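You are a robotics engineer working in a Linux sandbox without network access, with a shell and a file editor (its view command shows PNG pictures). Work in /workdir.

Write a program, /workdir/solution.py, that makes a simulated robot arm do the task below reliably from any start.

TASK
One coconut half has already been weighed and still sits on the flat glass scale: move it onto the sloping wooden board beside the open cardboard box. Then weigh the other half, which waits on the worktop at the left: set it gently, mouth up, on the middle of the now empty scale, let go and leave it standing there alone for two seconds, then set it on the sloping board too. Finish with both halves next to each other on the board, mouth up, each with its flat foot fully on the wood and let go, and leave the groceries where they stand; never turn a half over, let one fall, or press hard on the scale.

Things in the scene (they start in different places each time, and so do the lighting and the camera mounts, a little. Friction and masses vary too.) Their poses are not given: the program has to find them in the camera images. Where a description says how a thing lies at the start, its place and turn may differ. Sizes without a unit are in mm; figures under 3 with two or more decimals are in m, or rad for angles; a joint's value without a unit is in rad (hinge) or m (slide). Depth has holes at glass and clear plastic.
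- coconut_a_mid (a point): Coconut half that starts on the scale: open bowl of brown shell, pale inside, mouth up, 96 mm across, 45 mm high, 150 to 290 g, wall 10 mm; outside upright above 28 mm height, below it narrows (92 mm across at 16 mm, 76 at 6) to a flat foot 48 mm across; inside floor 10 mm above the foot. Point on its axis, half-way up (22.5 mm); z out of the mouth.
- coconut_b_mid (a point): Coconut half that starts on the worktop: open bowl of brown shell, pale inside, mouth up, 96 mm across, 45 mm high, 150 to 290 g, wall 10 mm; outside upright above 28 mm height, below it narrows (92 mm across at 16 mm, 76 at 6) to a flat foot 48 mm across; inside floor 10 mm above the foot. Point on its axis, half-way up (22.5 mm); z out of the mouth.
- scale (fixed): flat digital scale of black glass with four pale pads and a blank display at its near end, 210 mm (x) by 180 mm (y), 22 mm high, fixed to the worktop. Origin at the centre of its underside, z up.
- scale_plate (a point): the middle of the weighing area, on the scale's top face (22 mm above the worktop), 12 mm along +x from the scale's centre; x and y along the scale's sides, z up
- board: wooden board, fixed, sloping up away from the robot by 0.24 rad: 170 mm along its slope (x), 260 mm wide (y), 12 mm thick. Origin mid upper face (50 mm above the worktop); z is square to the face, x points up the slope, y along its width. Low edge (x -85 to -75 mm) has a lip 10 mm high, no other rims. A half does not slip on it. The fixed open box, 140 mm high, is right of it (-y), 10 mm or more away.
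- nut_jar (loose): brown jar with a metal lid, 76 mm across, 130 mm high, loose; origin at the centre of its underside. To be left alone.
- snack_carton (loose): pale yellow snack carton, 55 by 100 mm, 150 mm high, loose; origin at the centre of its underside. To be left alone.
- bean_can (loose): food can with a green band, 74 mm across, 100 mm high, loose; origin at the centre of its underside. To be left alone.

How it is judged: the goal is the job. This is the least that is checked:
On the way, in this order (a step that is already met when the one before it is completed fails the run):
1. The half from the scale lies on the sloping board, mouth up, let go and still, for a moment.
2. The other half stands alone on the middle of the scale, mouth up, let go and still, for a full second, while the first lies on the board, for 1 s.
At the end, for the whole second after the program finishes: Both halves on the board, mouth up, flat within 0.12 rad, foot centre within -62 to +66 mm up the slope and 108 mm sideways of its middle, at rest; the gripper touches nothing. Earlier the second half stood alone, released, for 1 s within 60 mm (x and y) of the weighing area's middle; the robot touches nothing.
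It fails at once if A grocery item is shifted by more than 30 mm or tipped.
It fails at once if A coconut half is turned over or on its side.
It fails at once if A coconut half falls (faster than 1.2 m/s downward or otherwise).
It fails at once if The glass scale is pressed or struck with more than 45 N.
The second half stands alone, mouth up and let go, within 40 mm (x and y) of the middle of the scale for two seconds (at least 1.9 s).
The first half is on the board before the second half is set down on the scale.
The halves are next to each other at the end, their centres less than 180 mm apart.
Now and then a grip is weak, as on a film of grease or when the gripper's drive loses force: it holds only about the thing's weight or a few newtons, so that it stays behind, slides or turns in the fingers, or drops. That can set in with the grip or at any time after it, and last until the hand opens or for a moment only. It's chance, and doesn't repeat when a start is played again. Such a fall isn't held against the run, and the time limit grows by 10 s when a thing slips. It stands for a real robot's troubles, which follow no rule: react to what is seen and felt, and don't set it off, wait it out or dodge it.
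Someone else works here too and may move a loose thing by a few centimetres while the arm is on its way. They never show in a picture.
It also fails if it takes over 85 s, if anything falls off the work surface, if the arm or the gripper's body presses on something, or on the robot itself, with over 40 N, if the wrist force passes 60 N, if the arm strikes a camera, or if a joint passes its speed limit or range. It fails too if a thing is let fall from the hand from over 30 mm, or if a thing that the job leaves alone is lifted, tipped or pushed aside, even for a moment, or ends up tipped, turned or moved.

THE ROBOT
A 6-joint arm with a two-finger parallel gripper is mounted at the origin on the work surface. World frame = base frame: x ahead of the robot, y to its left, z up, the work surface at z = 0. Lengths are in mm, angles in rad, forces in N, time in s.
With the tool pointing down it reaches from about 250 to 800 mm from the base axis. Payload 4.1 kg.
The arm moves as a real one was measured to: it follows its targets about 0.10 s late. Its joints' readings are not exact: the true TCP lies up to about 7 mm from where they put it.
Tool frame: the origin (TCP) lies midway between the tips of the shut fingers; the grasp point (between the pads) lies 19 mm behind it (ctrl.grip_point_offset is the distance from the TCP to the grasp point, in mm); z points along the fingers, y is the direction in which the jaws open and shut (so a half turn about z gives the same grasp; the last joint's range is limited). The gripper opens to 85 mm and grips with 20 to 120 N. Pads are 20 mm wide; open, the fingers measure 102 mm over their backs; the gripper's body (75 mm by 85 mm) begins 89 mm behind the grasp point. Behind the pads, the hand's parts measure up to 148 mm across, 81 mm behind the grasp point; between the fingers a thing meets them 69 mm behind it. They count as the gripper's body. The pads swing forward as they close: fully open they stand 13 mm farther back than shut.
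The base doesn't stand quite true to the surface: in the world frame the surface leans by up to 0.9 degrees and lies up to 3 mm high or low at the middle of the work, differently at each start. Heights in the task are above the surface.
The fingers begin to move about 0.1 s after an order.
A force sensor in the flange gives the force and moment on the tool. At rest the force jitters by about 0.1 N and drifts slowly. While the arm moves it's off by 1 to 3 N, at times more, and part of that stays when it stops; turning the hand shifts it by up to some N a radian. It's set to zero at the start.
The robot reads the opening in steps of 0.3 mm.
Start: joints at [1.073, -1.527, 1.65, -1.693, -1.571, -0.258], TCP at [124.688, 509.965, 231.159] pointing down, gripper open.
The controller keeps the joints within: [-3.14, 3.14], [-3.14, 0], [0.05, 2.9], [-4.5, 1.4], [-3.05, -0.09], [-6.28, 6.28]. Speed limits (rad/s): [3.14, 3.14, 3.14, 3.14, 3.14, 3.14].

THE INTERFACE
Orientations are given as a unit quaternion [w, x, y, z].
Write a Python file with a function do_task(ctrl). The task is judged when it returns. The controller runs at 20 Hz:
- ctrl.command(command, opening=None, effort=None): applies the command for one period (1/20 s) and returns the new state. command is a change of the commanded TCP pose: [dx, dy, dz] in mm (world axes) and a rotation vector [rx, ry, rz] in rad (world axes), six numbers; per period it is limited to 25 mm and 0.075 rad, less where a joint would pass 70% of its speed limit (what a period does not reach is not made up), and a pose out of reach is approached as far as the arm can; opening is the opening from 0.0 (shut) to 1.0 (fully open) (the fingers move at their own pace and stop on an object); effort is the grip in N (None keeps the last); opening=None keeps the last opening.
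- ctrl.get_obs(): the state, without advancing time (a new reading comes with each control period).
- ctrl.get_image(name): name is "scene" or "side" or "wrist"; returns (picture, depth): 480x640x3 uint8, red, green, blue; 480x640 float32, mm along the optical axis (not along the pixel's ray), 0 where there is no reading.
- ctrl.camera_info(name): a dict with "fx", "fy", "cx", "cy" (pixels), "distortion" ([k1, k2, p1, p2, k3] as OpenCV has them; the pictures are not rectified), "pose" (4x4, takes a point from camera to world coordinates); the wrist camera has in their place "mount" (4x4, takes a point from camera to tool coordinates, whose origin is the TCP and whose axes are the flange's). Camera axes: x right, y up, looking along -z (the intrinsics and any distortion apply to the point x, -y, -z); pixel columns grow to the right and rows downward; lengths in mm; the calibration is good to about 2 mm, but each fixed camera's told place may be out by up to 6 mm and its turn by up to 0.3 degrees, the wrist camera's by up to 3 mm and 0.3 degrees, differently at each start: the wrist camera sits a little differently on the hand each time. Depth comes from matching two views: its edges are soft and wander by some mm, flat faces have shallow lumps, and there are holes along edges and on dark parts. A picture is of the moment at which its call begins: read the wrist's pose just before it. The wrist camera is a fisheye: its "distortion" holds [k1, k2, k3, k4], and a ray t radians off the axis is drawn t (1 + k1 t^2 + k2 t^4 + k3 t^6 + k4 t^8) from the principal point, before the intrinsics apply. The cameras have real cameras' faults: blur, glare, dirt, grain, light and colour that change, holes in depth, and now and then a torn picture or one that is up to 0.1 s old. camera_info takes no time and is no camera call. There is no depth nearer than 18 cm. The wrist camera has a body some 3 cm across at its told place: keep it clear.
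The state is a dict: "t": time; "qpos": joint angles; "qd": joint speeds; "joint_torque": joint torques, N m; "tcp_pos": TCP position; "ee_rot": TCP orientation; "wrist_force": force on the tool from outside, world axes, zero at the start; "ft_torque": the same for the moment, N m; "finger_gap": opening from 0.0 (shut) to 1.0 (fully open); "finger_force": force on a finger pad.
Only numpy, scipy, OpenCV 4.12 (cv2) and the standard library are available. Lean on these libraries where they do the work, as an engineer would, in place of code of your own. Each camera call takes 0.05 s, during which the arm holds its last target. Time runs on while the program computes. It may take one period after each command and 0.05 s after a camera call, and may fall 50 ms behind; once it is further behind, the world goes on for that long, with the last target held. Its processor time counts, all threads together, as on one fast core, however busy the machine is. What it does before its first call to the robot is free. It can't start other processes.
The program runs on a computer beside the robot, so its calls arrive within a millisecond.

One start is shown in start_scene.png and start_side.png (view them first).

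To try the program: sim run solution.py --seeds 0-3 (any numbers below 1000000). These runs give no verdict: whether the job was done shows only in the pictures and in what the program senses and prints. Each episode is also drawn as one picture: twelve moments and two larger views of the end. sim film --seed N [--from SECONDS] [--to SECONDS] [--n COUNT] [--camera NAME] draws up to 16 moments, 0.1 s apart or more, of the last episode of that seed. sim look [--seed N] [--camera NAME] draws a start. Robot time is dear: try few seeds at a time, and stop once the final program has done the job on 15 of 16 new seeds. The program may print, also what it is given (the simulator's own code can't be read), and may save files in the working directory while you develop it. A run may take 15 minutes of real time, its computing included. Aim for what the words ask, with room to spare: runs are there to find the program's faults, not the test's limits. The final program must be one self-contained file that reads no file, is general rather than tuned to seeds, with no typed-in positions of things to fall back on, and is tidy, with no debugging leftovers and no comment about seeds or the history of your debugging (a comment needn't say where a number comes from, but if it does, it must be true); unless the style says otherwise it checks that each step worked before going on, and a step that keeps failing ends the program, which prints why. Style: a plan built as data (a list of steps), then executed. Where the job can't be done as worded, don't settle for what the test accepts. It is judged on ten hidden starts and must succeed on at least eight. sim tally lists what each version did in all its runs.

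View /workdir/start_scene.png

View /workdir/start_side.png

```bash
cd /workdir; ls -la; sim --help; sim run --help; sim look --help; sim film --help; nproc; python3 -V
```

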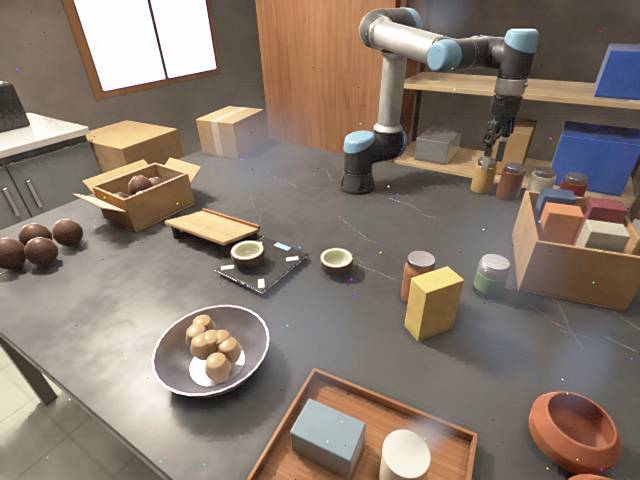

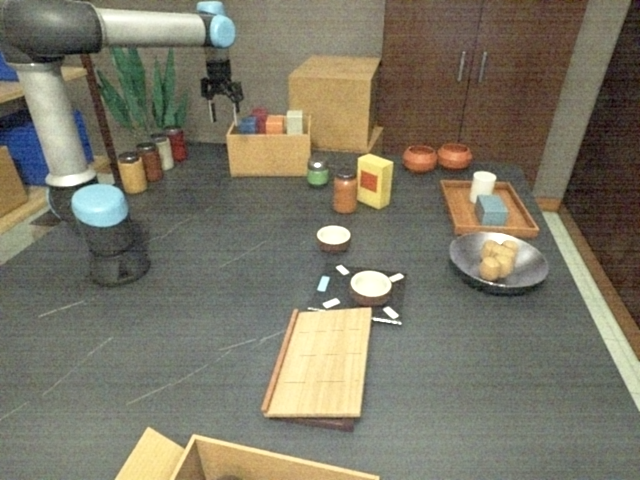

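```text
total 920
drwxr-xr-x  3 agent agent   4096 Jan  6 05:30 .
drwxr-xr-x 23 root  root    4096 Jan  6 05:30 ..
drwxr-xr-x  2 agent agent   4096 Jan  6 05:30 pics
-rw-r--r--  1 agent agent 457491 Jan  1  1970 start_scene.png
-rw-r--r--  1 agent agent 470328 Jan  1  1970 start_side.png
usage: sim [-h] {run,look,film,tally} ...

positional arguments:
  {run,look,film,tally}

options:
  -h, --help            show this help message and exit
usage: sim run [-h] [--seeds SEEDS] [--film] program

positional arguments:
  program

options:
  -h, --help     show this help message and exit
  --seeds SEEDS
  --film
usage: sim look [-h] [--seed SEED] [--camera CAMERA]

options:
  -h, --help       show this help message and exit
  --seed SEED
  --camera CAMERA
usage: sim film [-h] [--seed SEED] [--from START] [--to STOP] [--n N]
                [--camera CAMERA]

options:
  -h, --help       show this help message and exit
  --seed SEED
  --from START
  --to STOP
  --n N
  --camera CAMERA
4
Python 3.13.15
```

```bash
cd /workdir; mkdir -p data; cat > probe.py <<'E'
import numpy as np, pickle, time, os
from scipy.spatial.transform import Rotation as R
def do_task(ctrl):
    out={}
    o=ctrl.get_obs(); print(o)
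    for n in ("scene","side","wrist"):
        out['info_'+n]=ctrl.camera_info(n); print(n,out['info_'+n])
        out[n]=[ctrl.get_image(n) for _ in range(3)]
    out['obs0']=o
    pos=np.array(o['tcp_pos'],float)
    out['views']=[]
    log=[]
    for tgt in ([250,350,330],[480,100,300],[480,-100,300],[480,-300,300]):
        tgt=np.array(tgt,float); n=int(np.linalg.norm(tgt-pos)/12)+1
        for i in range(n): o=ctrl.command(list((tgt-pos)/n)+[0,0,0]); log.append(o)
        pos=tgt
        for i in range(8): o=ctrl.command([0]*6); log.append(o)
        out['views'].append((o,ctrl.get_image('wrist'),ctrl.get_image('scene'),ctrl.get_image('side')))
    out['log']=log
    k=len(os.listdir('data'))
    pickle.dump(out,open(f'data/p_{time.time():.0f}_{os.getpid()}.pkl','wb'))
E
sim run probe.py --seeds 0-2; ls data pics
```

```text
seed 0: ran (8.05 s)
  peaks (forces smoothed over 0.04 s; joint_speed as a share of its limit): {'wrist_N': 2.26, 'joint_speed': 0.18}
  printed:
    {'t': 0.0, 'qpos': array([ 1.072896, -1.527096,  1.649604, -1.6932  , -1.5708  , -0.258108]), 'qd': array([ 6.68359642e-04, -5.19527073e-04, -1.39211651e-03, -8.67470892e-06,
           -1.29150094e-03,  4.96922662e-04]), 'joint_torque': array([ 7.47450781e-03, -2.51428152e+01, -2.29239211e+01, -2.50920845e+00,
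           -8.39568874e-03,  3.06015760e-03]), 'tcp_pos': array([124.6892277 , 509.96334104, 231.15471583]), 'ee_rot': array([ 2.23543635e-05,  7.86606921e-01,  6.17454086e-01, -4.71664666e-05]), 'wrist_force': array([0., 0., 0.]), 'ft_torque': array([-6.93017145e-05, -9.75097264e-04,  5.89846476e-04]), 'finger_force': 0.0, 'finger_gap': 0.9983957845433256}
    scene {'fx': 367.67999999999995, 'fy': 367.67999999999995, 'cx': 319.5, 'cy': 239.5, 'distortion': array([0., 0., 0., 0., 0.]), 'pose': array([[-5.45007167e-01, -4.69682400e-01,  6.94525472e-01,
             1.27543101e+03],
           [ 8.38287435e-01, -3.20605500e-01,  4.41005998e-01,
             6.23708451e+02],
           [ 1.55359307e-02,  8.22563406e-01,  5.68461150e-01,
             6.95215207e+02],
           [ 0.00000000e+00,  0.00000000e+00,  0.00000000e+00,
             1.00000000e+00]])}
    side {'fx': 438.34666666666664, 'fy': 438.34666666666664, 'cx': 319.5, 'cy': 239.5, 'distortion': array([-0.05,  0.06,  0.  ,  0.  ,  0.  ]), 'pose': array([[ 9.82999293e-01, -1.05217072e-01,  1.50471782e-01,
             6.81262344e+02],
           [ 1.83363052e-01,  5.20117865e-01, -8.34179476e-01,
            -8.35189751e+02],
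           [ 9.50686015e-03,  8.47588801e-01,  5.30568417e-01,
             6.67507757e+02],
           [ 0.00000000e+00,  0.00000000e+00,  0.00000000e+00,
             1.00000000e+00]])}
    wrist {'fx': 213.91, 'fy': 214.26, 'cx': 322.21, 'cy': 234.31, 'distortion': array([-0.01833, -0.00669,  0.00142, -0.0001 ]), 'mount': array([[ 7.62413003e-04,  9.70953690e-01,  2.39266277e-01,
             7.09735499e+01],
           [ 9.99999691e-01, -6.93968267e-04, -3.70305914e-04,
            -1.91357604e+01],
           [-1.93506690e-04,  2.39266485e-01, -9.70953918e-01,
            -1.87595071e+02],
           [ 0.00000000e+00,  0.00000000e+00,  0.00000000e+00,
             1.00000000e+00]])}
seed 1: ran (8.05 s)
  peaks (forces smoothed over 0.04 s; joint_speed as a share of its limit): {'wrist_N': 2.25, 'joint_speed': 0.18}
  printed:
    {'t': 0.0, 'qpos': array([ 1.072896, -1.527096,  1.649604, -1.6932  , -1.5708  , -0.258096]), 'qd': array([-5.40508203e-04,  5.16956470e-06, -1.38318253e-03, -7.72121226e-06,
            3.07761005e-04,  1.17053650e-03]), 'joint_torque': array([-3.71132572e-01, -2.45837813e+01, -2.29789567e+01, -2.53145152e+00,
           -1.04311304e-02,  7.23955348e-03]), 'tcp_pos': array([124.6892277 , 509.96334104, 231.15471583]), 'ee_rot': array([ 2.23546465e-05,  7.86610626e-01,  6.17449367e-01, -4.71663325e-05]), 'wrist_force': array([0., 0., 0.]), 'ft_torque': array([0.01130193, 0.00753419, 0.00425869]), 'finger_force': 0.0, 'finger_gap': 0.9983957845433256}
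    scene {'fx': 367.67999999999995, 'fy': 367.67999999999995, 'cx': 319.5, 'cy': 239.5, 'distortion': array([0., 0., 0., 0., 0.]), 'pose': array([[-5.20570463e-01, -4.57678250e-01,  7.20789160e-01,
             1.28604333e+03],
           [ 8.53715872e-01, -2.92113504e-01,  4.31090375e-01,
             6.08611391e+02],
           [ 1.32515583e-02,  8.39762062e-01,  5.42792848e-01,
             6.39935476e+02],
           [ 0.00000000e+00,  0.00000000e+00,  0.00000000e+00,
             1.00000000e+00]])}
    side {'fx': 438.34666666666664, 'fy': 438.34666666666664, 'cx': 319.5, 'cy': 239.5, 'distortion': array([-0.05,  0.06,  0.  ,  0.  ,  0.  ]), 'pose': array([[ 9.85755546e-01, -6.01030517e-02,  1.57078407e-01,
             6.89185961e+02],
           [ 1.64212130e-01,  5.45740734e-01, -8.21706412e-01,
            -8.14689474e+02],
           [-3.63370221e-02,  8.35795833e-01,  5.47836606e-01,
             6.85634462e+02],
           [ 0.00000000e+00,  0.00000000e+00,  0.00000000e+00,
             1.00000000e+00]])}
    wrist {'fx': 213.91, 'fy': 214.26, 'cx': 322.21, 'cy': 234.31, 'distortion': array([-0.01833, -0.00669,  0.00142, -0.0001 ]), 'mount': array([[ 7.62413003e-04,  9.70953690e-01,  2.39266277e-01,
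             7.09738645e+01],
           [ 9.99999691e-01, -6.93968267e-04, -3.70305914e-04,
            -1.91385610e+01],
           [-1.93506690e-04,  2.39266485e-01, -9.70953918e-01,
            -1.87592045e+02],
           [ 0.00000000e+00,  0.00000000e+00,  0.00000000e+00,
             1.00000000e+00]])}
seed 2: ran (8.05 s)
  peaks (forces smoothed over 0.04 s; joint_speed as a share of its limit): {'wrist_N': 2.25, 'joint_speed': 0.18}
  printed:
    {'t': 0.0, 'qpos': array([ 1.072908, -1.527096,  1.649604, -1.6932  , -1.5708  , -0.258096]), 'qd': array([-0.00057587, -0.00046974,  0.00110128,  0.00026865,  0.00100996,
           -0.00085456]), 'joint_torque': array([ 9.63877108e-02, -2.52912933e+01, -2.29098136e+01, -2.50359561e+00,
           -5.26477584e-03, -5.51693613e-03]), 'tcp_pos': array([124.68310813, 509.96483727, 231.15471583]), 'ee_rot': array([ 2.23549295e-05,  7.86606921e-01,  6.17454086e-01, -4.71661984e-05]), 'wrist_force': array([0., 0., 0.]), 'ft_torque': array([-0.0001735 ,  0.00164192,  0.00123816]), 'finger_force': 0.0, 'finger_gap': 0.9983957845433256}
    scene {'fx': 367.67999999999995, 'fy': 367.67999999999995, 'cx': 319.5, 'cy': 239.5, 'distortion': array([0., 0., 0., 0., 0.]), 'pose': array([[-5.42484474e-01, -4.77637445e-01,  6.91066615e-01,
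             1.29276261e+03],
           [ 8.39967390e-01, -2.95811939e-01,  4.54917663e-01,
             6.28600026e+02],
           [-1.28599544e-02,  8.27259190e-01,  5.61673262e-01,
             6.81096657e+02],
           [ 0.00000000e+00,  0.00000000e+00,  0.00000000e+00,
             1.00000000e+00]])}
    side {'fx': 438.34666666666664, 'fy': 438.34666666666664, 'cx': 319.5, 'cy': 239.5, 'distortion': array([-0.05,  0.06,  0.  ,  0.  ,  0.  ]), 'pose': array([[ 9.84183205e-01, -1.13142993e-01,  1.36316114e-01,
             6.75076911e+02],
           [ 1.76358327e-01,  5.52915480e-01, -8.14360002e-01,
            -8.18648208e+02],
           [ 1.67678383e-02,  8.25519918e-01,  5.64123837e-01,
             6.99130145e+02],
           [ 0.00000000e+00,  0.00000000e+00,  0.00000000e+00,
             1.00000000e+00]])}
    wrist {'fx': 213.91, 'fy': 214.26, 'cx': 322.21, 'cy': 234.31, 'distortion': array([-0.01833, -0.00669,  0.00142, -0.0001 ]), 'mount': array([[ 7.62413003e-04,  9.70953690e-01,  2.39266277e-01,
             7.09761757e+01],
           [ 9.99999691e-01, -6.93968267e-04, -3.70305914e-04,
            -1.91409384e+01],
           [-1.93506690e-04,  2.39266485e-01, -9.70953918e-01,
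            -1.87589003e+02],
           [ 0.00000000e+00,  0.00000000e+00,  0.00000000e+00,
             1.00000000e+00]])}
seed 0 drawn, picture: /workdir/pics/film_3_0.png
seed 1 drawn, picture: /workdir/pics/film_3_1.png
seed 2 drawn, picture: /workdir/pics/film_3_2.png
3 run
data:
p_1799213448_864.pkl
p_1799213449_861.pkl
p_1799213449_862.pkl

pics:
film_3_0.png
film_3_1.png
film_3_2.png
```

```bash
cd /workdir; cat > v.py <<'E'
import pickle,glob,cv2,numpy as np
fs=sorted(glob.glob('data/p_*'))
def dv(d,lo,hi):
    x=cv2.applyColorMap(np.clip((d-lo)/(hi-lo)*255,0,255).astype(np.uint8),cv2.COLORMAP_TURBO); x[d==0]=0; return x
for i,f in enumerate(fs):
    D=pickle.load(open(f,'rb'))
    rows=[np.hstack([D['scene'][0][0][...,::-1],D['side'][0][0][...,::-1],D['wrist'][0][0][...,::-1]]),
      np.hstack([dv(D['scene'][0][1],500,1800),dv(D['side'][0][1],500,1800),dv(D['wrist'][0][1],200,600)]),
      np.hstack([v[1][0][...,::-1] for v in D['views'][1:]]),np.hstack([dv(v[1][1],350,600) for v in D['views'][1:]])]
    cv2.imwrite(f'pics/v{i}.png',np.vstack(rows))
E
python3 v.py
```

View /workdir/pics/v0.png

View /workdir/pics/v1.png

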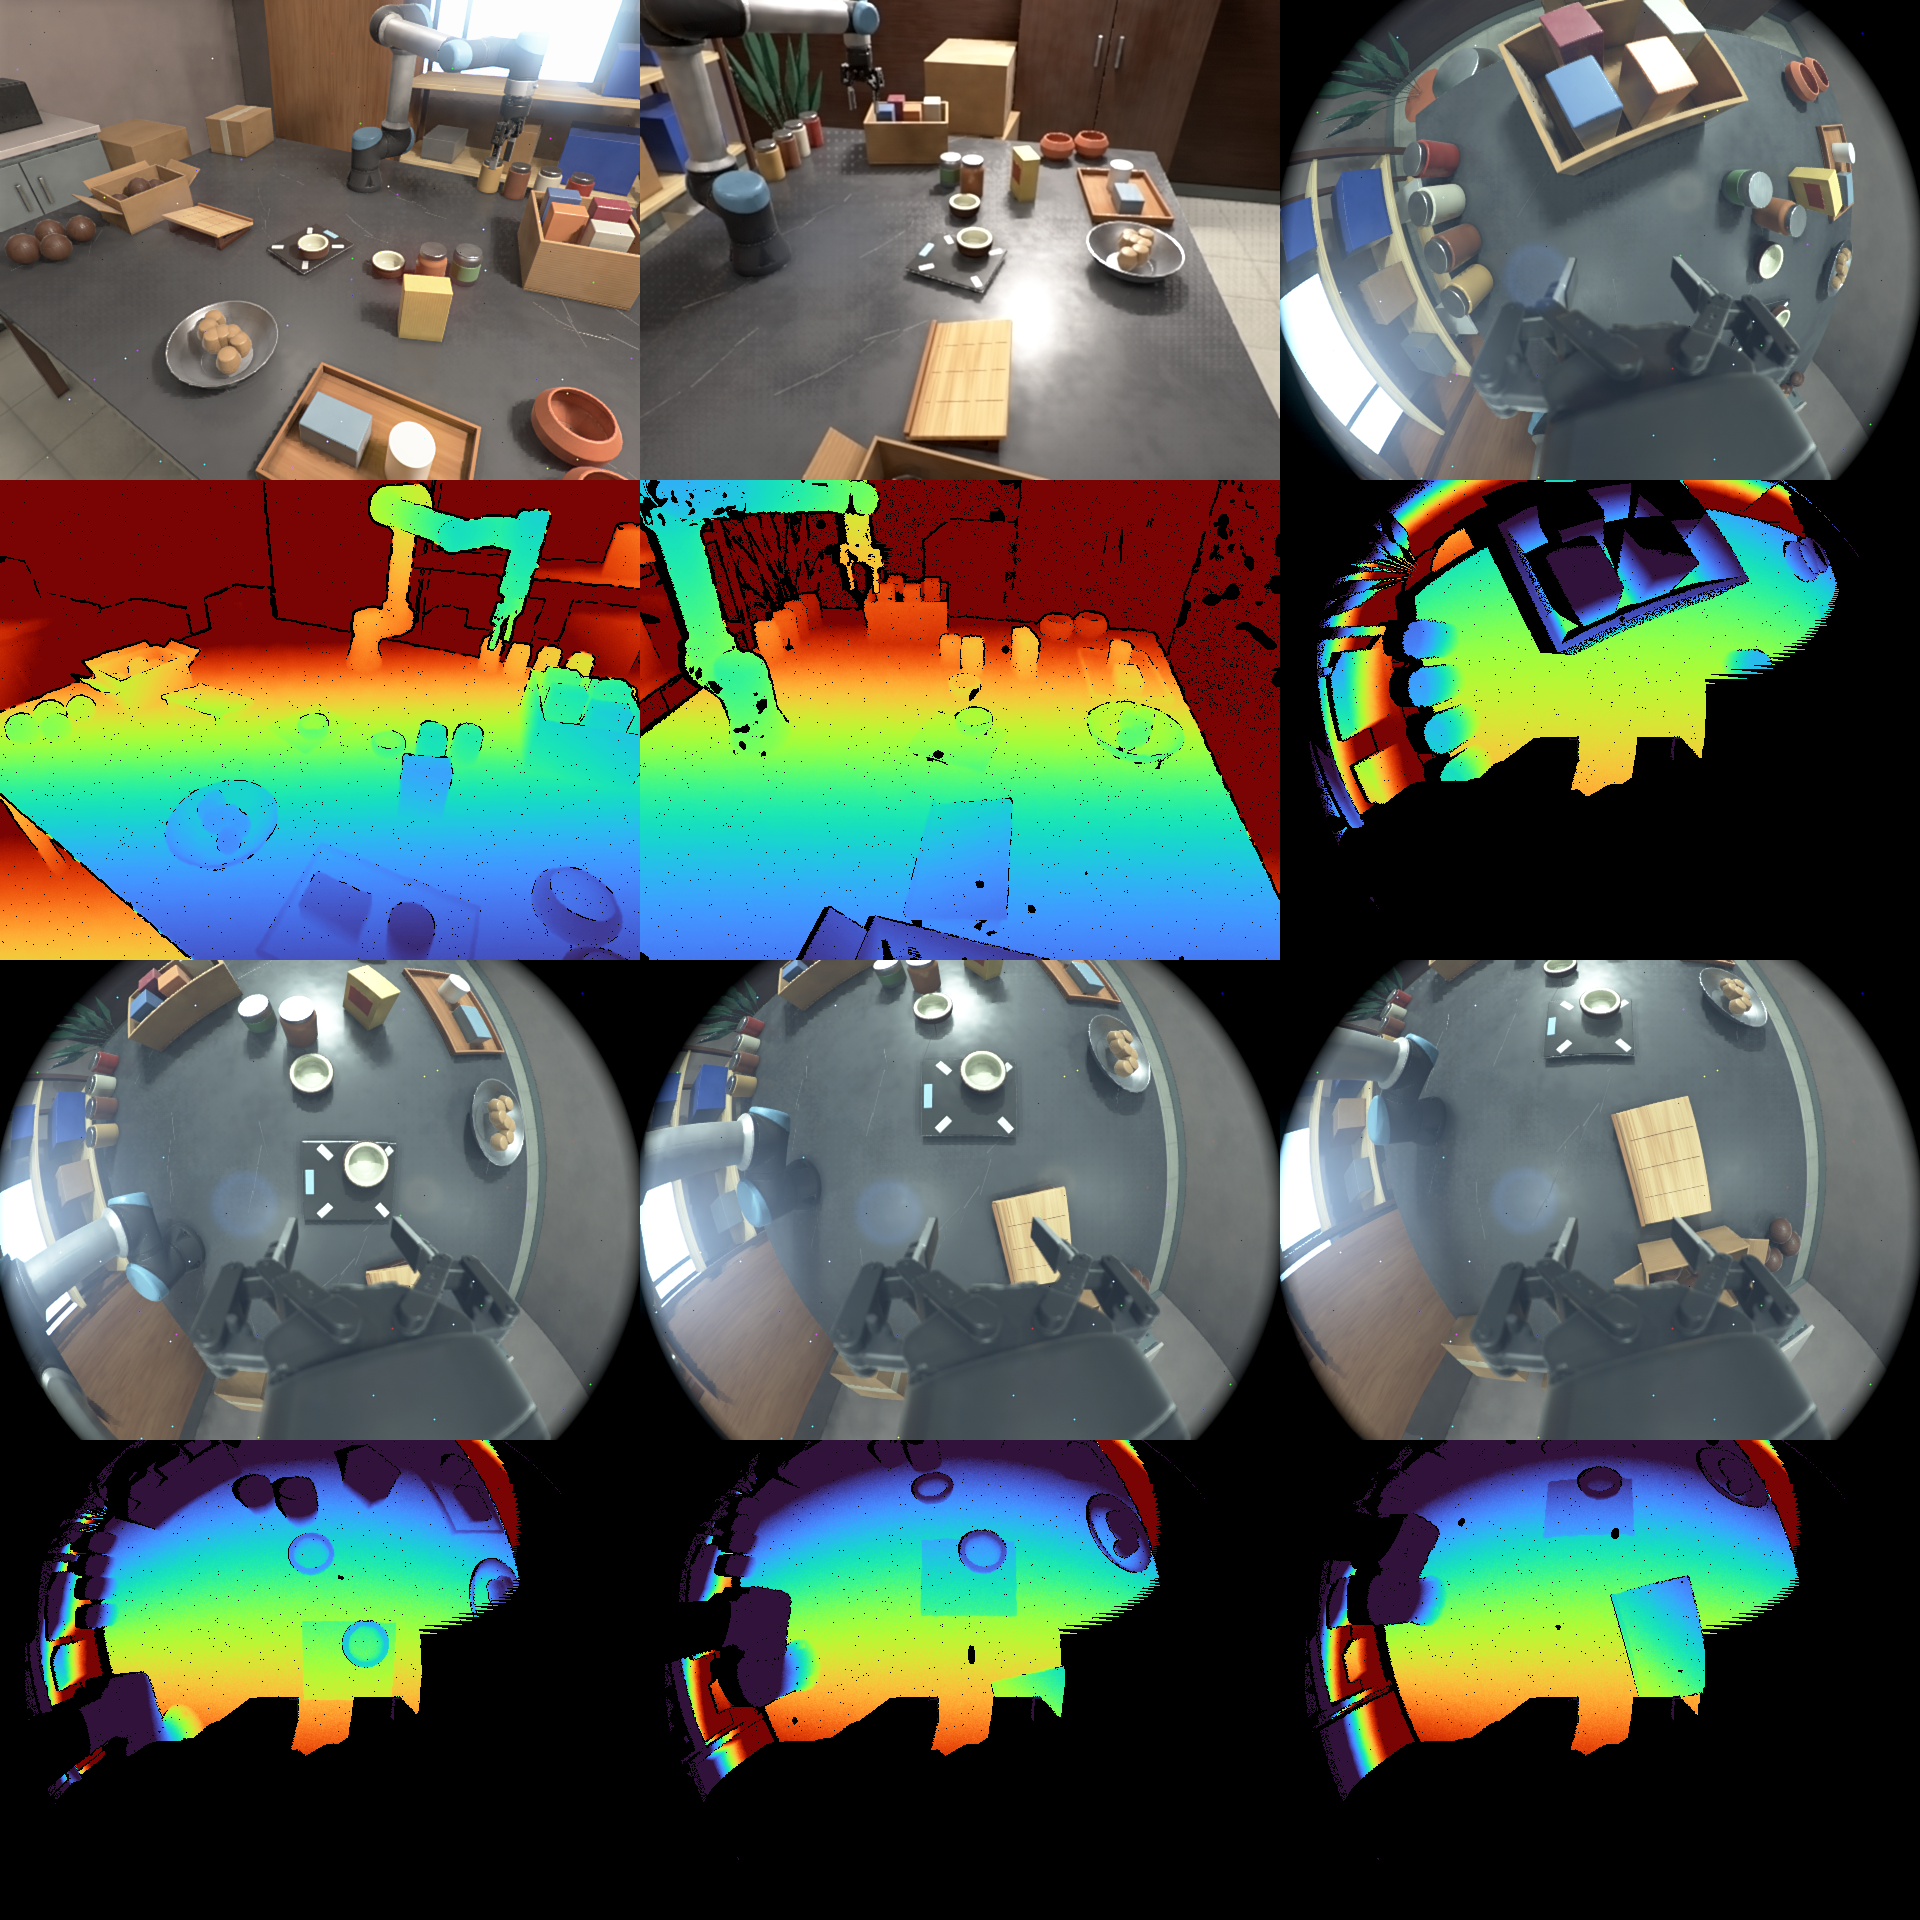

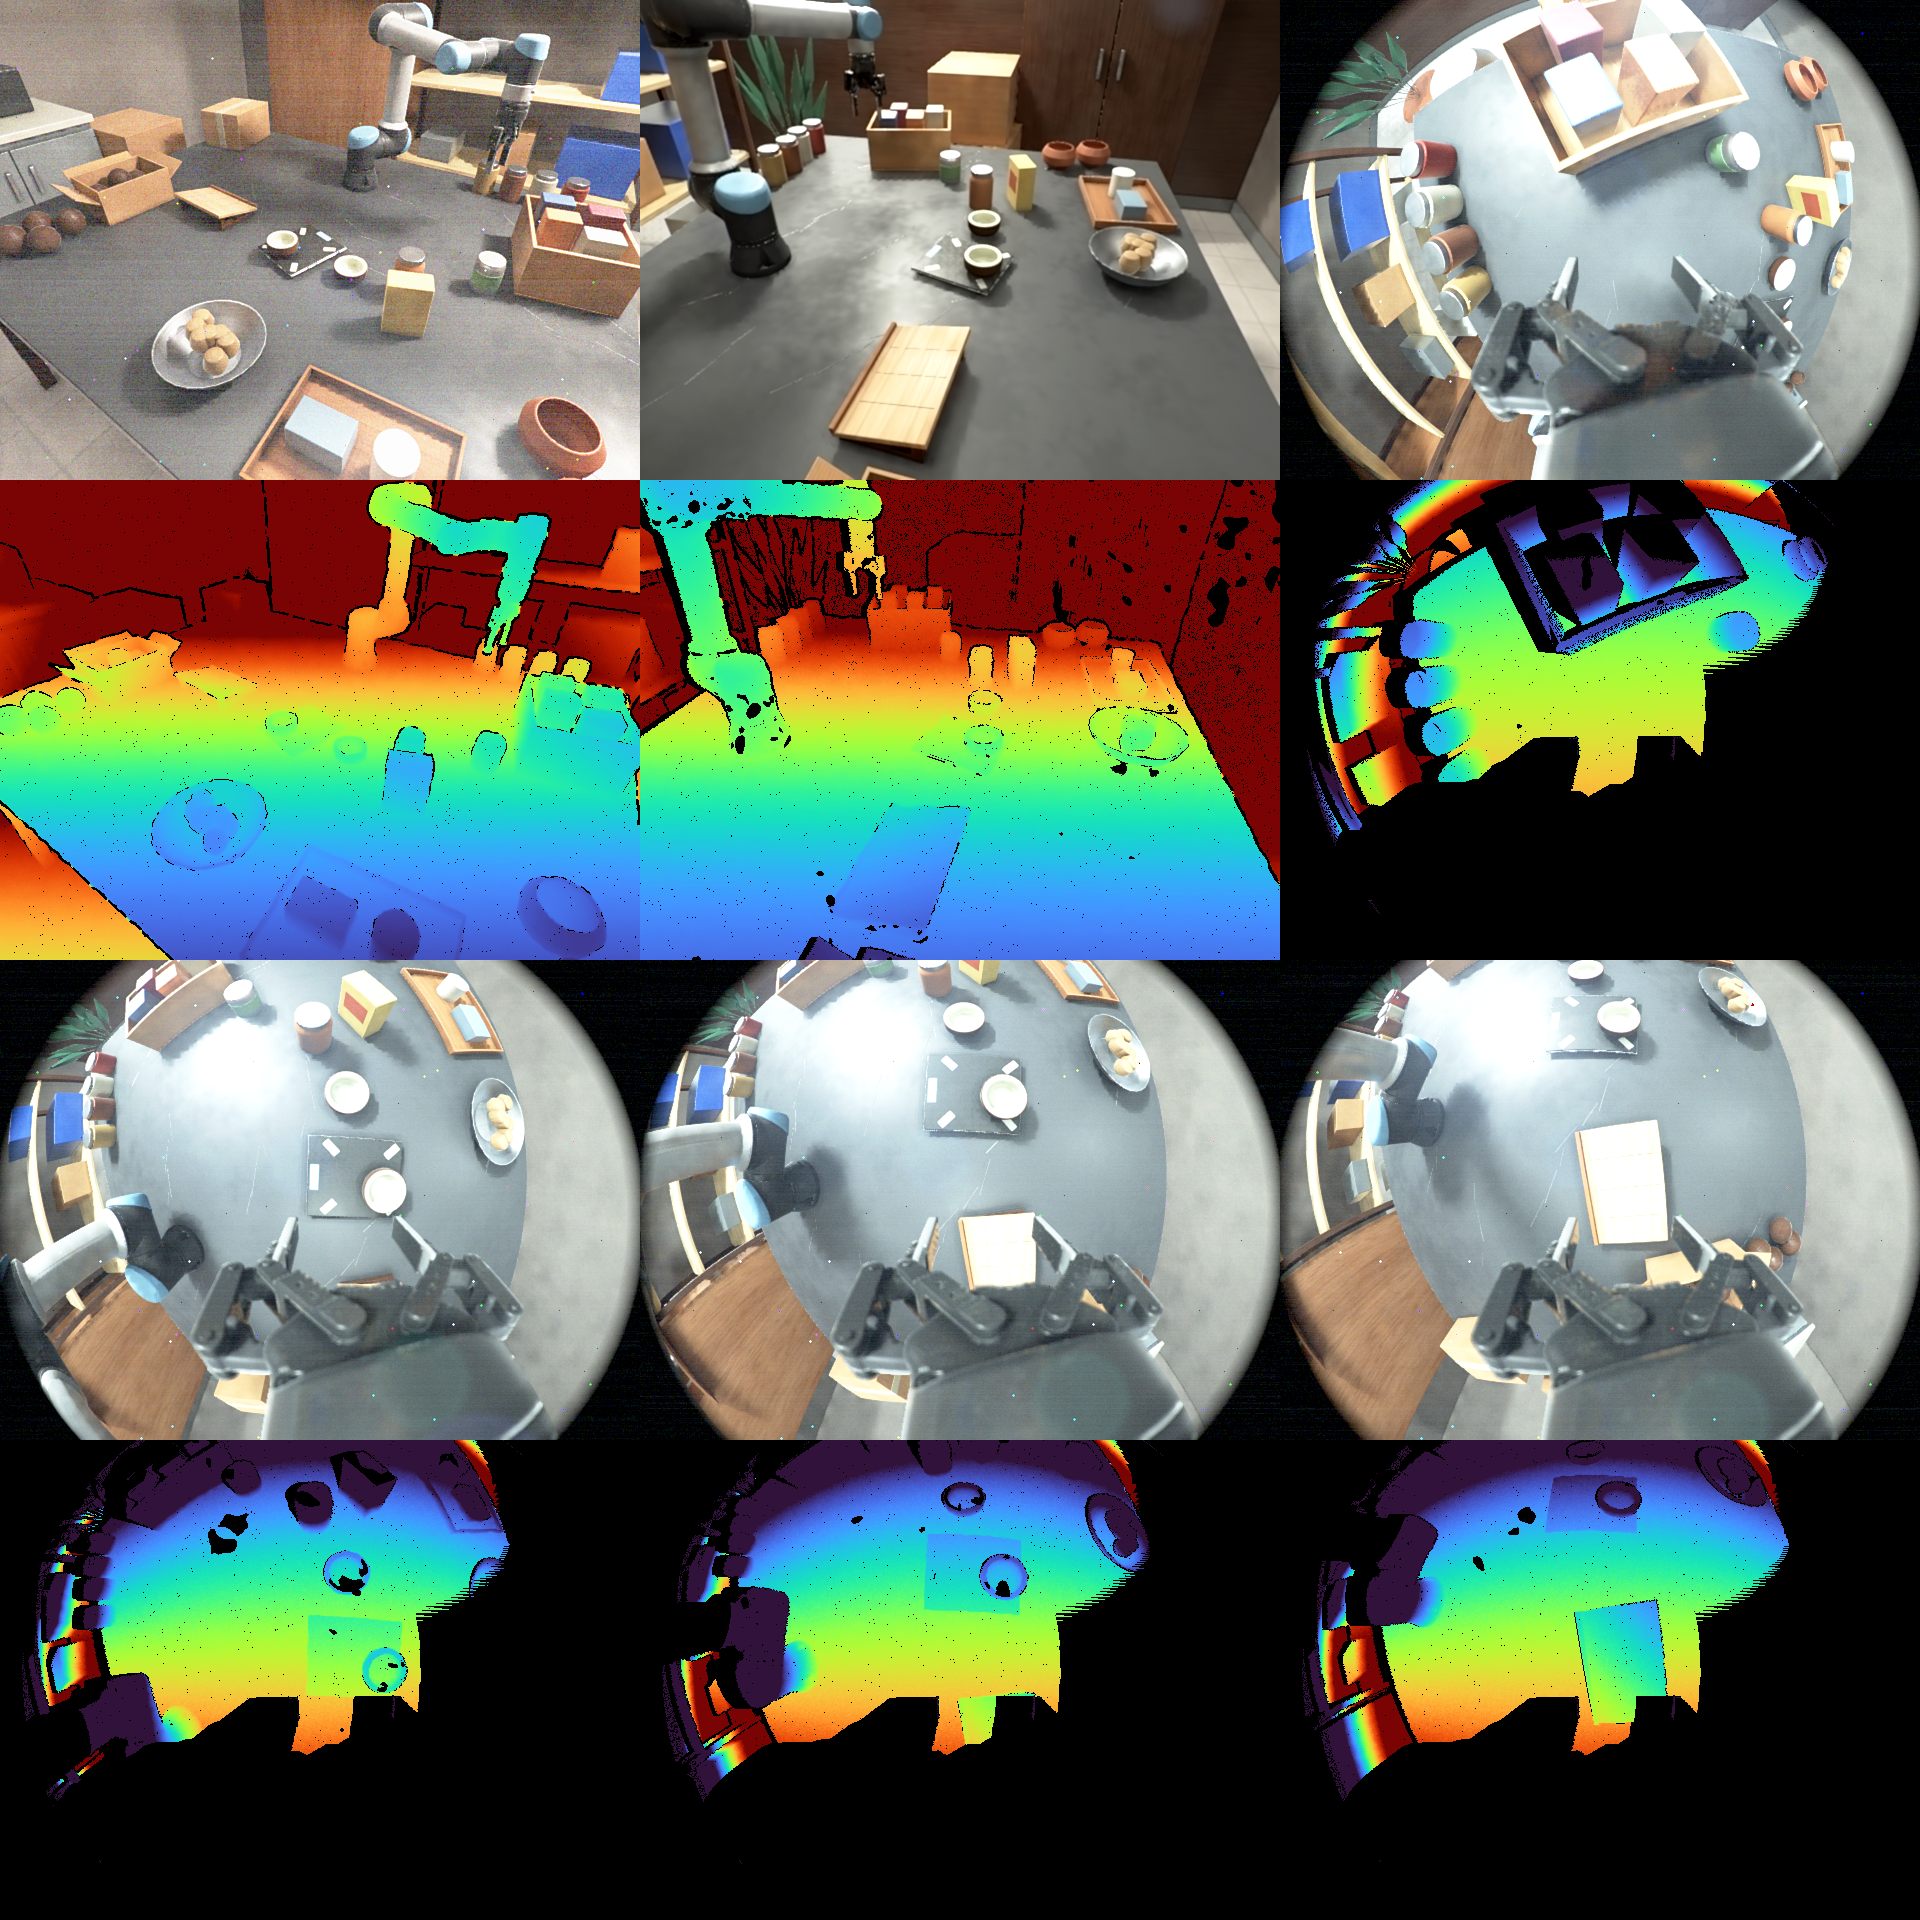

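```bash
cd /workdir; cat > geo.py <<'E'
import pickle,glob,cv2,numpy as np
from scipy.spatial.transform import Rotation as R
def rays(info):
    K=np.array([[info['fx'],0,info['cx']],[0,info['fy'],info['cy']],[0,0,1.]])
    uv=np.stack(np.meshgrid(np.arange(640.),np.arange(480.)),-1).reshape(-1,1,2)
    if 'mount' in info: n=cv2.fisheye.undistortPoints(uv,K,np.array(info['distortion']))
    else: n=cv2.undistortPoints(uv,K,np.array(info['distortion']))
    n=n.reshape(480,640,2)
    return np.dstack([n[...,0],-n[...,1],-np.ones((480,640))])
def pose(info,o):
    if 'pose' in info: return info['pose']
    T=np.eye(4); q=o['ee_rot']; T[:3,:3]=R.from_quat([*q[1:],q[0]]).as_matrix(); T[:3,3]=o['tcp_pos']
    return T@info['mount']
def cloud(info,o,im):
    r=rays(info); d=im[1]; m=(d>0)&(np.hypot(r[...,0],r[...,1])<2.5); T=pose(info,o)
    return (r[m]*d[m][:,None])@T[:3,:3].T+T[:3,3], im[0][m]
def hmap(P,res=2.5,lo=-10,hi=110):
    H=np.full((int(1400/res),int(800/res)),-99.)
    i=((700-P[:,1])/res).astype(int); j=((P[:,0]-100)/res).astype(int)
    m=(i>=0)&(i<H.shape[0])&(j>=0)&(j<H.shape[1])&(P[:,2]<220)
    np.maximum.at(H,(i[m],j[m]),P[m,2])
    x=cv2.applyColorMap(np.clip((H-lo)/(hi-lo)*255,0,255).astype(np.uint8),cv2.COLORMAP_TURBO); x[H==-99]=0; return x
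def plane(P):
    m=(P[:,0]>200)&(P[:,0]<750)&(abs(P[:,1])<500)&(abs(P[:,2])<20); Q=P[m]
    for t in (10,6,4,3):
        A=np.c_[Q[:,0]-500,Q[:,1],np.ones(len(Q))]; c=np.linalg.lstsq(A,Q[:,2],rcond=None)[0]; r=Q[:,2]-A@c; s=r.std(); Q=Q[abs(r)<t]
    return c.round(4),round(s,2)
if __name__=='__main__':
  rows=[]
  for f in sorted(glob.glob('data/p_*')):
    D=pickle.load(open(f,'rb')); r=[]
    for n in('scene','side'):
        P,_=cloud(D['info_'+n],None,D[n][0]); r.append(hmap(P)); print(n,plane(P))
    for v in D['views']:
        P,_=cloud(D['info_wrist'],v[0],v[1]); r.append(hmap(P)); print('w',plane(P),v[0]['tcp_pos'],v[0]['wrist_force'])
    rows.append(np.hstack(r))
  cv2.imwrite('pics/h.png',np.vstack(rows))
  for o in D['log'][:70]: print(o['t'],o['tcp_pos'].round(1),o['wrist_force'].round(2))
E
python3 geo.py
```

View /workdir/pics/h.png

```text
scene (array([ 3.2000e-03,  1.5700e-02, -8.9145e+00]), np.float64(1.62))
side (array([ 0.0077,  0.0127, -3.4032]), np.float64(1.67))
w (array([ 0.0064,  0.0103, -0.7708]), np.float64(1.65)) [250.01437729 349.99653243 330.00734163] [-0.53077512 -0.24302454 -0.11347427]
w (array([ 0.0062,  0.0086, -1.6067]), np.float64(1.52)) [480.00601811  99.99005754 299.9854847 ] [ 0.05000091 -0.14142696  0.51929386]
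w (array([ 0.0056,  0.0079, -2.0434]), np.float64(1.54)) [ 480.00336854 -100.01304215  299.9907724 ] [ 0.13125399  0.45179018 -0.39031762]
w (array([ 0.0054,  0.0074, -2.6704]), np.float64(1.52)) [ 479.99767462 -300.01031814  299.98735177] [-0.70762356 -0.21772562 -0.26852419]
scene (array([-5.4000e-03,  1.2100e-02,  7.0846e+00]), np.float64(1.64))
side (array([-0.0047,  0.0111,  1.3084]), np.float64(1.6))
w (array([-0.0032,  0.0077,  2.7387]), np.float64(1.62)) [250.01017732 349.99953257 330.00734163] [ 0.13130117  0.62739452 -0.64327916]
w (array([-0.0033,  0.007 ,  3.2356]), np.float64(1.51)) [479.99929693  99.99053817 299.99090727] [-0.397596    0.22475521 -0.72446238]
w (array([-0.0035,  0.0063,  2.9112]), np.float64(1.51)) [ 479.99619824 -100.01567749  299.99619483] [-0.54826991  0.26532577 -0.35952335]
w (array([-0.0039,  0.0059,  2.3791]), np.float64(1.5)) [ 479.99075266 -300.01267436  299.98336176] [-0.14728609  0.29999746  0.1270026 ]
scene (array([-1.190e-02,  2.600e-03, -5.858e+00]), np.float64(1.64))
side (array([-1.5700e-02, -1.1000e-03, -3.2628e+00]), np.float64(1.65))
w (array([-0.012 , -0.0023,  1.2882]), np.float64(1.65)) [250.01017732 349.99953257 330.00734163] [0.12396348 0.37703324 0.03770225]
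w (array([-0.0123, -0.0034,  0.94  ]), np.float64(1.53)) [479.9974947   99.99066704 299.97935058] [ 0.25852237  0.75640971 -0.53574135]
w (array([-0.0128, -0.0041,  0.3867]), np.float64(1.51)) [ 479.99619824 -100.01567749  299.99619483] [0.2999003  0.7201921  0.14771176]
w (array([-0.0133, -0.0045, -0.3872]), np.float64(1.51)) [ 479.99435278 -300.00691445  299.98336176] [ 0.53462756  0.71003802 -0.1454576 ]
0.5 [125.  509.4 231.4] [-1.73  2.51 -0.85]
0.55 [127.9 505.6 233.4] [-0.89  2.53 -0.62]
0.6 [133.  499.1 237.5] [-0.17  1.33 -0.84]
0.65 [139.2 491.5 242.4] [ 0.04  1.04 -0.93]
0.7 [145.7 483.3 247.6] [ 0.06  0.34 -1.24]
0.75 [152.3 475.  252.8] [ 0.22  1.13 -1.71]
0.8 [158.9 466.6 258. ] [-0.2  -0.06 -0.16]
0.85 [165.5 458.2 263.3] [-0.46  0.08 -0.21]
0.9 [172.1 449.8 268.5] [0.04 0.86 0.05]
0.95 [178.7 441.4 273.7] [ 0.08  0.64 -0.13]
1.0 [185.3 433.  278.9] [-0.23 -0.1   0.83]
1.05 [191.9 424.5 284.1] [-0.59  0.07  0.33]
1.1 [198.5 416.1 289.3] [-0.65  0.36 -0.45]
1.15 [205.1 407.7 294.5] [-0.73  0.11 -1.46]
1.2 [211.7 399.3 299.7] [-0.08  0.49 -0.37]
1.25 [218.3 390.9 304.9] [0.1  0.28 0.31]
1.3 [224.9 382.4 310.1] [-0.39  0.48  1.12]
1.35 [231.5 374.  315.3] [-0.18  0.35  0.06]
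1.4 [238.1 365.6 320.5] [ 0.55  0.38 -0.45]
1.45 [244.3 357.7 325.4] [ 2.57 -1.02  0.62]
1.5 [248.1 353.  328.4] [ 1.13 -1.19  0.63]
1.55 [249.5 351.1 329.6] [0.93 0.18 0.34]
1.6 [249.9 350.3 329.9] [ 0.26  0.44 -0.46]
1.65 [250.  350.1 330. ] [ 0.2   0.72 -0.06]
1.7 [250. 350. 330.] [ 0.22  0.52 -0.18]
1.75 [250. 350. 330.] [ 0.15  0.45 -0.08]
1.8 [250. 350. 330.] [0.12 0.38 0.04]
2.0 [250.4 349.5 330. ] [-1.8   2.57  0.28]
2.05 [253.9 345.8 329.5] [-1.21  1.99  0.11]
2.1 [260.1 339.1 328.7] [-0.51  1.32  0.13]
2.15 [267.5 331.2 327.8] [-0.01  1.83 -0.38]
2.2 [275.2 322.8 326.7] [ 0.7   0.89 -0.78]
2.25 [283.1 314.3 325.7] [ 1.12  1.24 -0.46]
2.3 [291.1 305.7 324.7] [0.69 0.78 0.18]
2.35 [299.  297.1 323.7] [0.36 0.76 0.18]
2.4 [306.9 288.5 322.7] [0.16 0.   0.78]
2.45 [314.9 279.8 321.6] [ 0.04 -0.2  -0.  ]
2.5 [322.8 271.2 320.6] [ 0.24  0.88 -0.15]
2.55 [330.7 262.6 319.5] [ 0.14  0.81 -0.37]
2.6 [338.7 254.  318.4] [-0.33  0.95 -0.03]
2.65 [346.6 245.4 317.4] [0.3  0.66 0.7 ]
2.7 [354.5 236.7 316.4] [-0.2   0.13  0.57]
2.75 [362.4 228.1 315.4] [0.37 0.21 0.84]
2.8 [370.4 219.5 314.4] [-0.08  0.3   0.75]
2.85 [378.3 210.9 313.3] [0.49 0.22 0.2 ]
2.9 [386.2 202.3 312.3] [-0.59  0.93 -0.25]
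2.95 [394.1 193.7 311.3] [-0.99 -0.05  0.34]
3.0 [402.1 185.  310.2] [-0.84  0.16 -0.16]
3.05 [410.  176.4 309.2] [-0.01 -0.51 -0.53]
3.1 [417.9 167.8 308.2] [-0.23  0.34 -0.06]
3.15 [425.8 159.2 307.1] [0.33 0.49 0.33]
3.2 [433.8 150.5 306.1] [ 1.05  0.58 -0.5 ]
3.25 [441.7 141.9 305.1] [ 0.85  1.05 -0.8 ]
3.3 [449.6 133.3 304. ] [-0.43  0.51 -0.4 ]
3.35 [457.6 124.7 303. ] [-0.69 -0.29 -0.31]
3.4 [465.5 116.1 302. ] [ 0.15 -0.07  0.35]
3.45 [473.  107.8 301. ] [ 2.04 -1.25  0.32]
3.5 [477.4 102.9 300.1] [ 1.54 -0.73 -1.2 ]
3.55 [479.1 100.9 299.9] [ 1.06  0.39 -0.51]
3.6 [479.7 100.2 299.8] [ 0.6   0.39 -0.55]
3.65 [479.9 100.  299.9] [ 0.16  0.43 -0.4 ]
3.7 [480.  100.  299.9] [ 0.16  0.41 -0.44]
3.75 [480. 100. 300.] [ 0.41  0.65 -0.49]
3.8 [480. 100. 300.] [ 0.26  0.76 -0.54]
4.0 [480.   99.4 300. ] [-0.05  3.97 -0.73]
4.05 [480.   94.3 300. ] [0.17 3.06 0.17]
4.1 [480.   85.1 300. ] [-0.15  1.59 -0.36]
4.15 [480.1  74.3 300. ] [0.45 0.59 0.46]
4.2 [480.2  62.8 300. ] [-0.14  0.07  0.03]
4.25 [480.2  51.1 300.1] [-0.1  -0.17 -0.3 ]
```

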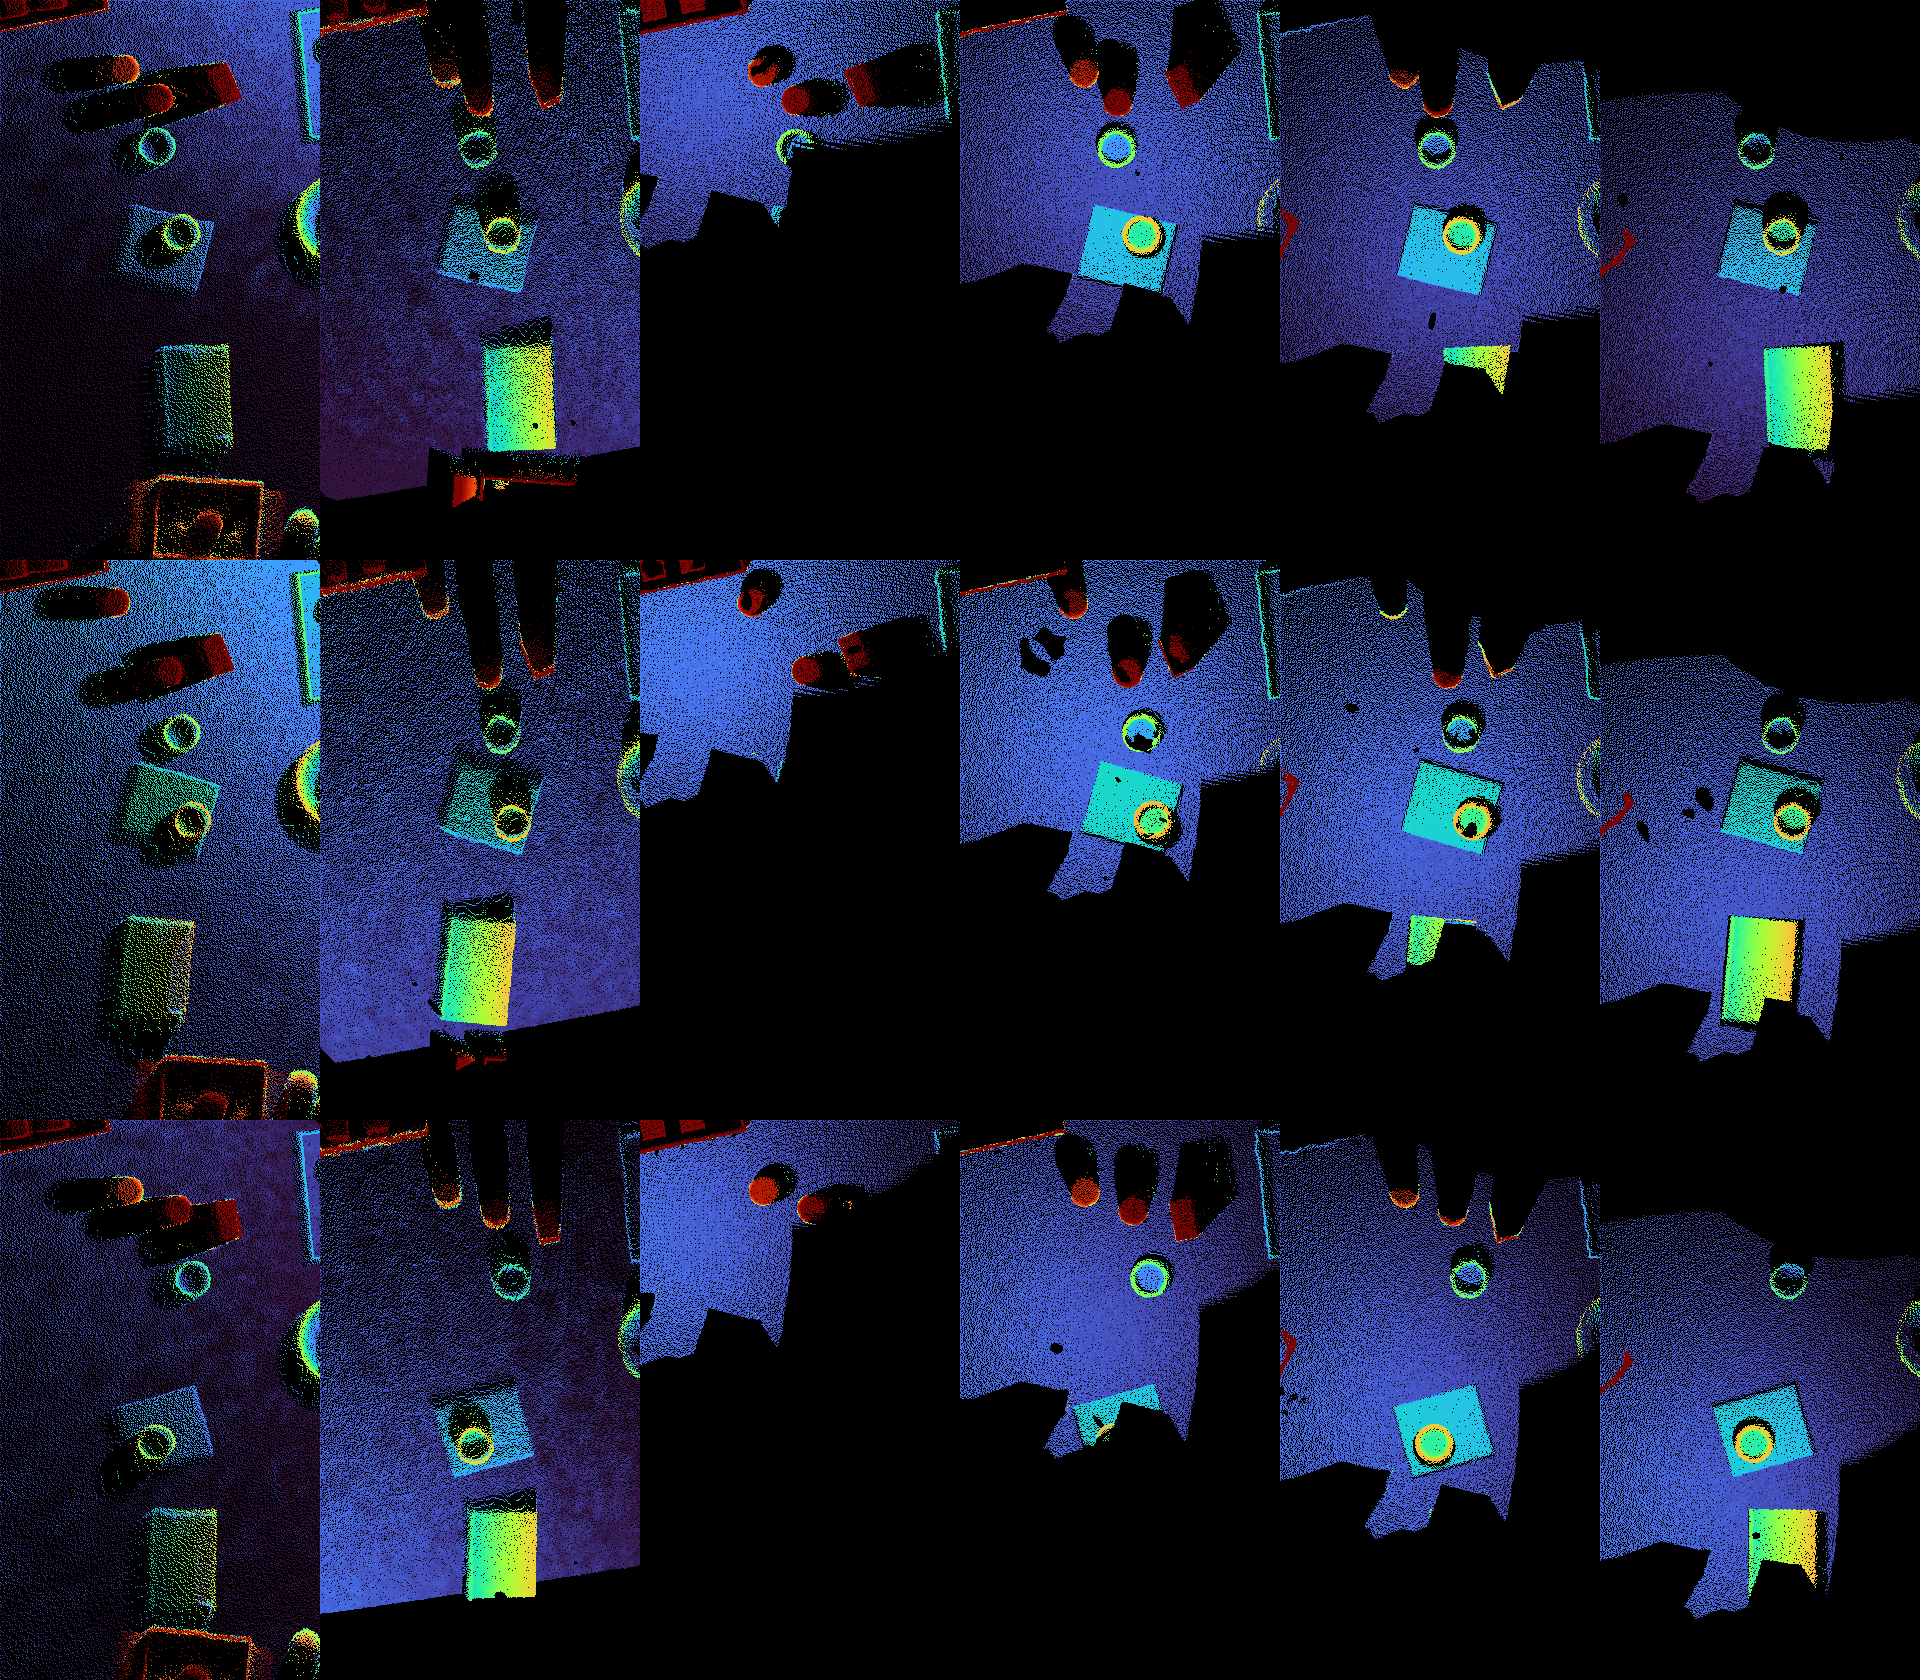

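```bash
cd /workdir; cat > prof.py <<'E'
from geo import *
from scipy.optimize import least_squares
fs=sorted(glob.glob('data/p_*'))
im=np.full((700,1300,3),255,np.uint8)
for f,v,c0 in((0,2,(555,110)),(2,2,(485,-108)),(2,1,(575,305)),(0,1,(490,330))):
    D=pickle.load(open(fs[f],'rb')); V=D['views'][v]
    P,_=cloud(D['info_wrist'],V[0],V[1]); c,_=plane(P); P[:,2]-=c[0]*(P[:,0]-500)+c[1]*P[:,1]+c[2]
    Q=P[np.hypot(*(P[:,:2]-c0).T)<65]; top=np.percentile(Q[:,2],92); T=Q[Q[:,2]>top-5]
    s=least_squares(lambda c:np.hypot(*(T[:,:2]-c).T)-43,c0); r=np.hypot(*(Q[:,:2]-s.x).T)
    base=22 if top>55 else 0
    print(s.x,top,len(Q),[round(np.median(Q[(r>a)&(r<a+2),2])-base,1) for a in range(16,48,2)])
    for a,b in zip(r,Q[:,2]-base): cv2.circle(im,(int(a*18),int(650-b*12)),2,(255,0,0) if base else (0,0,255),-1)
for a in range(0,70,10): cv2.line(im,(a*18,0),(a*18,700),(0,0,0)); cv2.line(im,(0,650-a*12),(1300,650-a*12),(0,0,0))
cv2.imwrite('pics/prof.png',im)
E
python3 prof.py
```

View /workdir/pics/prof.png

```text
[554.02433397 111.07149576] 67.43564324191088 2399 [np.float64(11.1), np.float64(11.4), np.float64(11.4), np.float64(12.1), np.float64(12.1), np.float64(13.4), np.float64(14.5), np.float64(16.9), np.float64(19.0), np.float64(22.0), np.float64(34.6), np.float64(44.1), np.float64(45.5), np.float64(44.6), np.float64(42.6), np.float64(33.2)]
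[ 483.57026024 -107.68875166] 68.13732723424384 2669 [np.float64(11.3), np.float64(11.3), np.float64(11.3), np.float64(11.7), np.float64(12.2), np.float64(13.1), np.float64(14.9), np.float64(17.1), np.float64(19.1), np.float64(22.8), np.float64(41.1), np.float64(43.9), np.float64(45.7), np.float64(45.4), np.float64(44.5), np.float64(39.0)]
[573.32299481 303.38594728] 45.501480900016695 2200 [np.float64(10.3), np.float64(11.2), np.float64(11.2), np.float64(11.8), np.float64(12.3), np.float64(12.7), np.float64(13.7), np.float64(16.3), np.float64(18.2), np.float64(21.0), np.float64(34.1), np.float64(44.1), np.float64(45.7), np.float64(45.0), np.float64(42.8), np.float64(36.3)]
[491.07310435 327.72056155] 45.491158133486984 2237 [np.float64(11.3), np.float64(11.5), np.float64(11.5), np.float64(11.7), np.float64(11.6), np.float64(13.0), np.float64(14.0), np.float64(15.9), np.float64(18.4), np.float64(21.3), np.float64(32.6), np.float64(43.7), np.float64(45.4), np.float64(45.2), np.float64(42.9), np.float64(36.4)]
```

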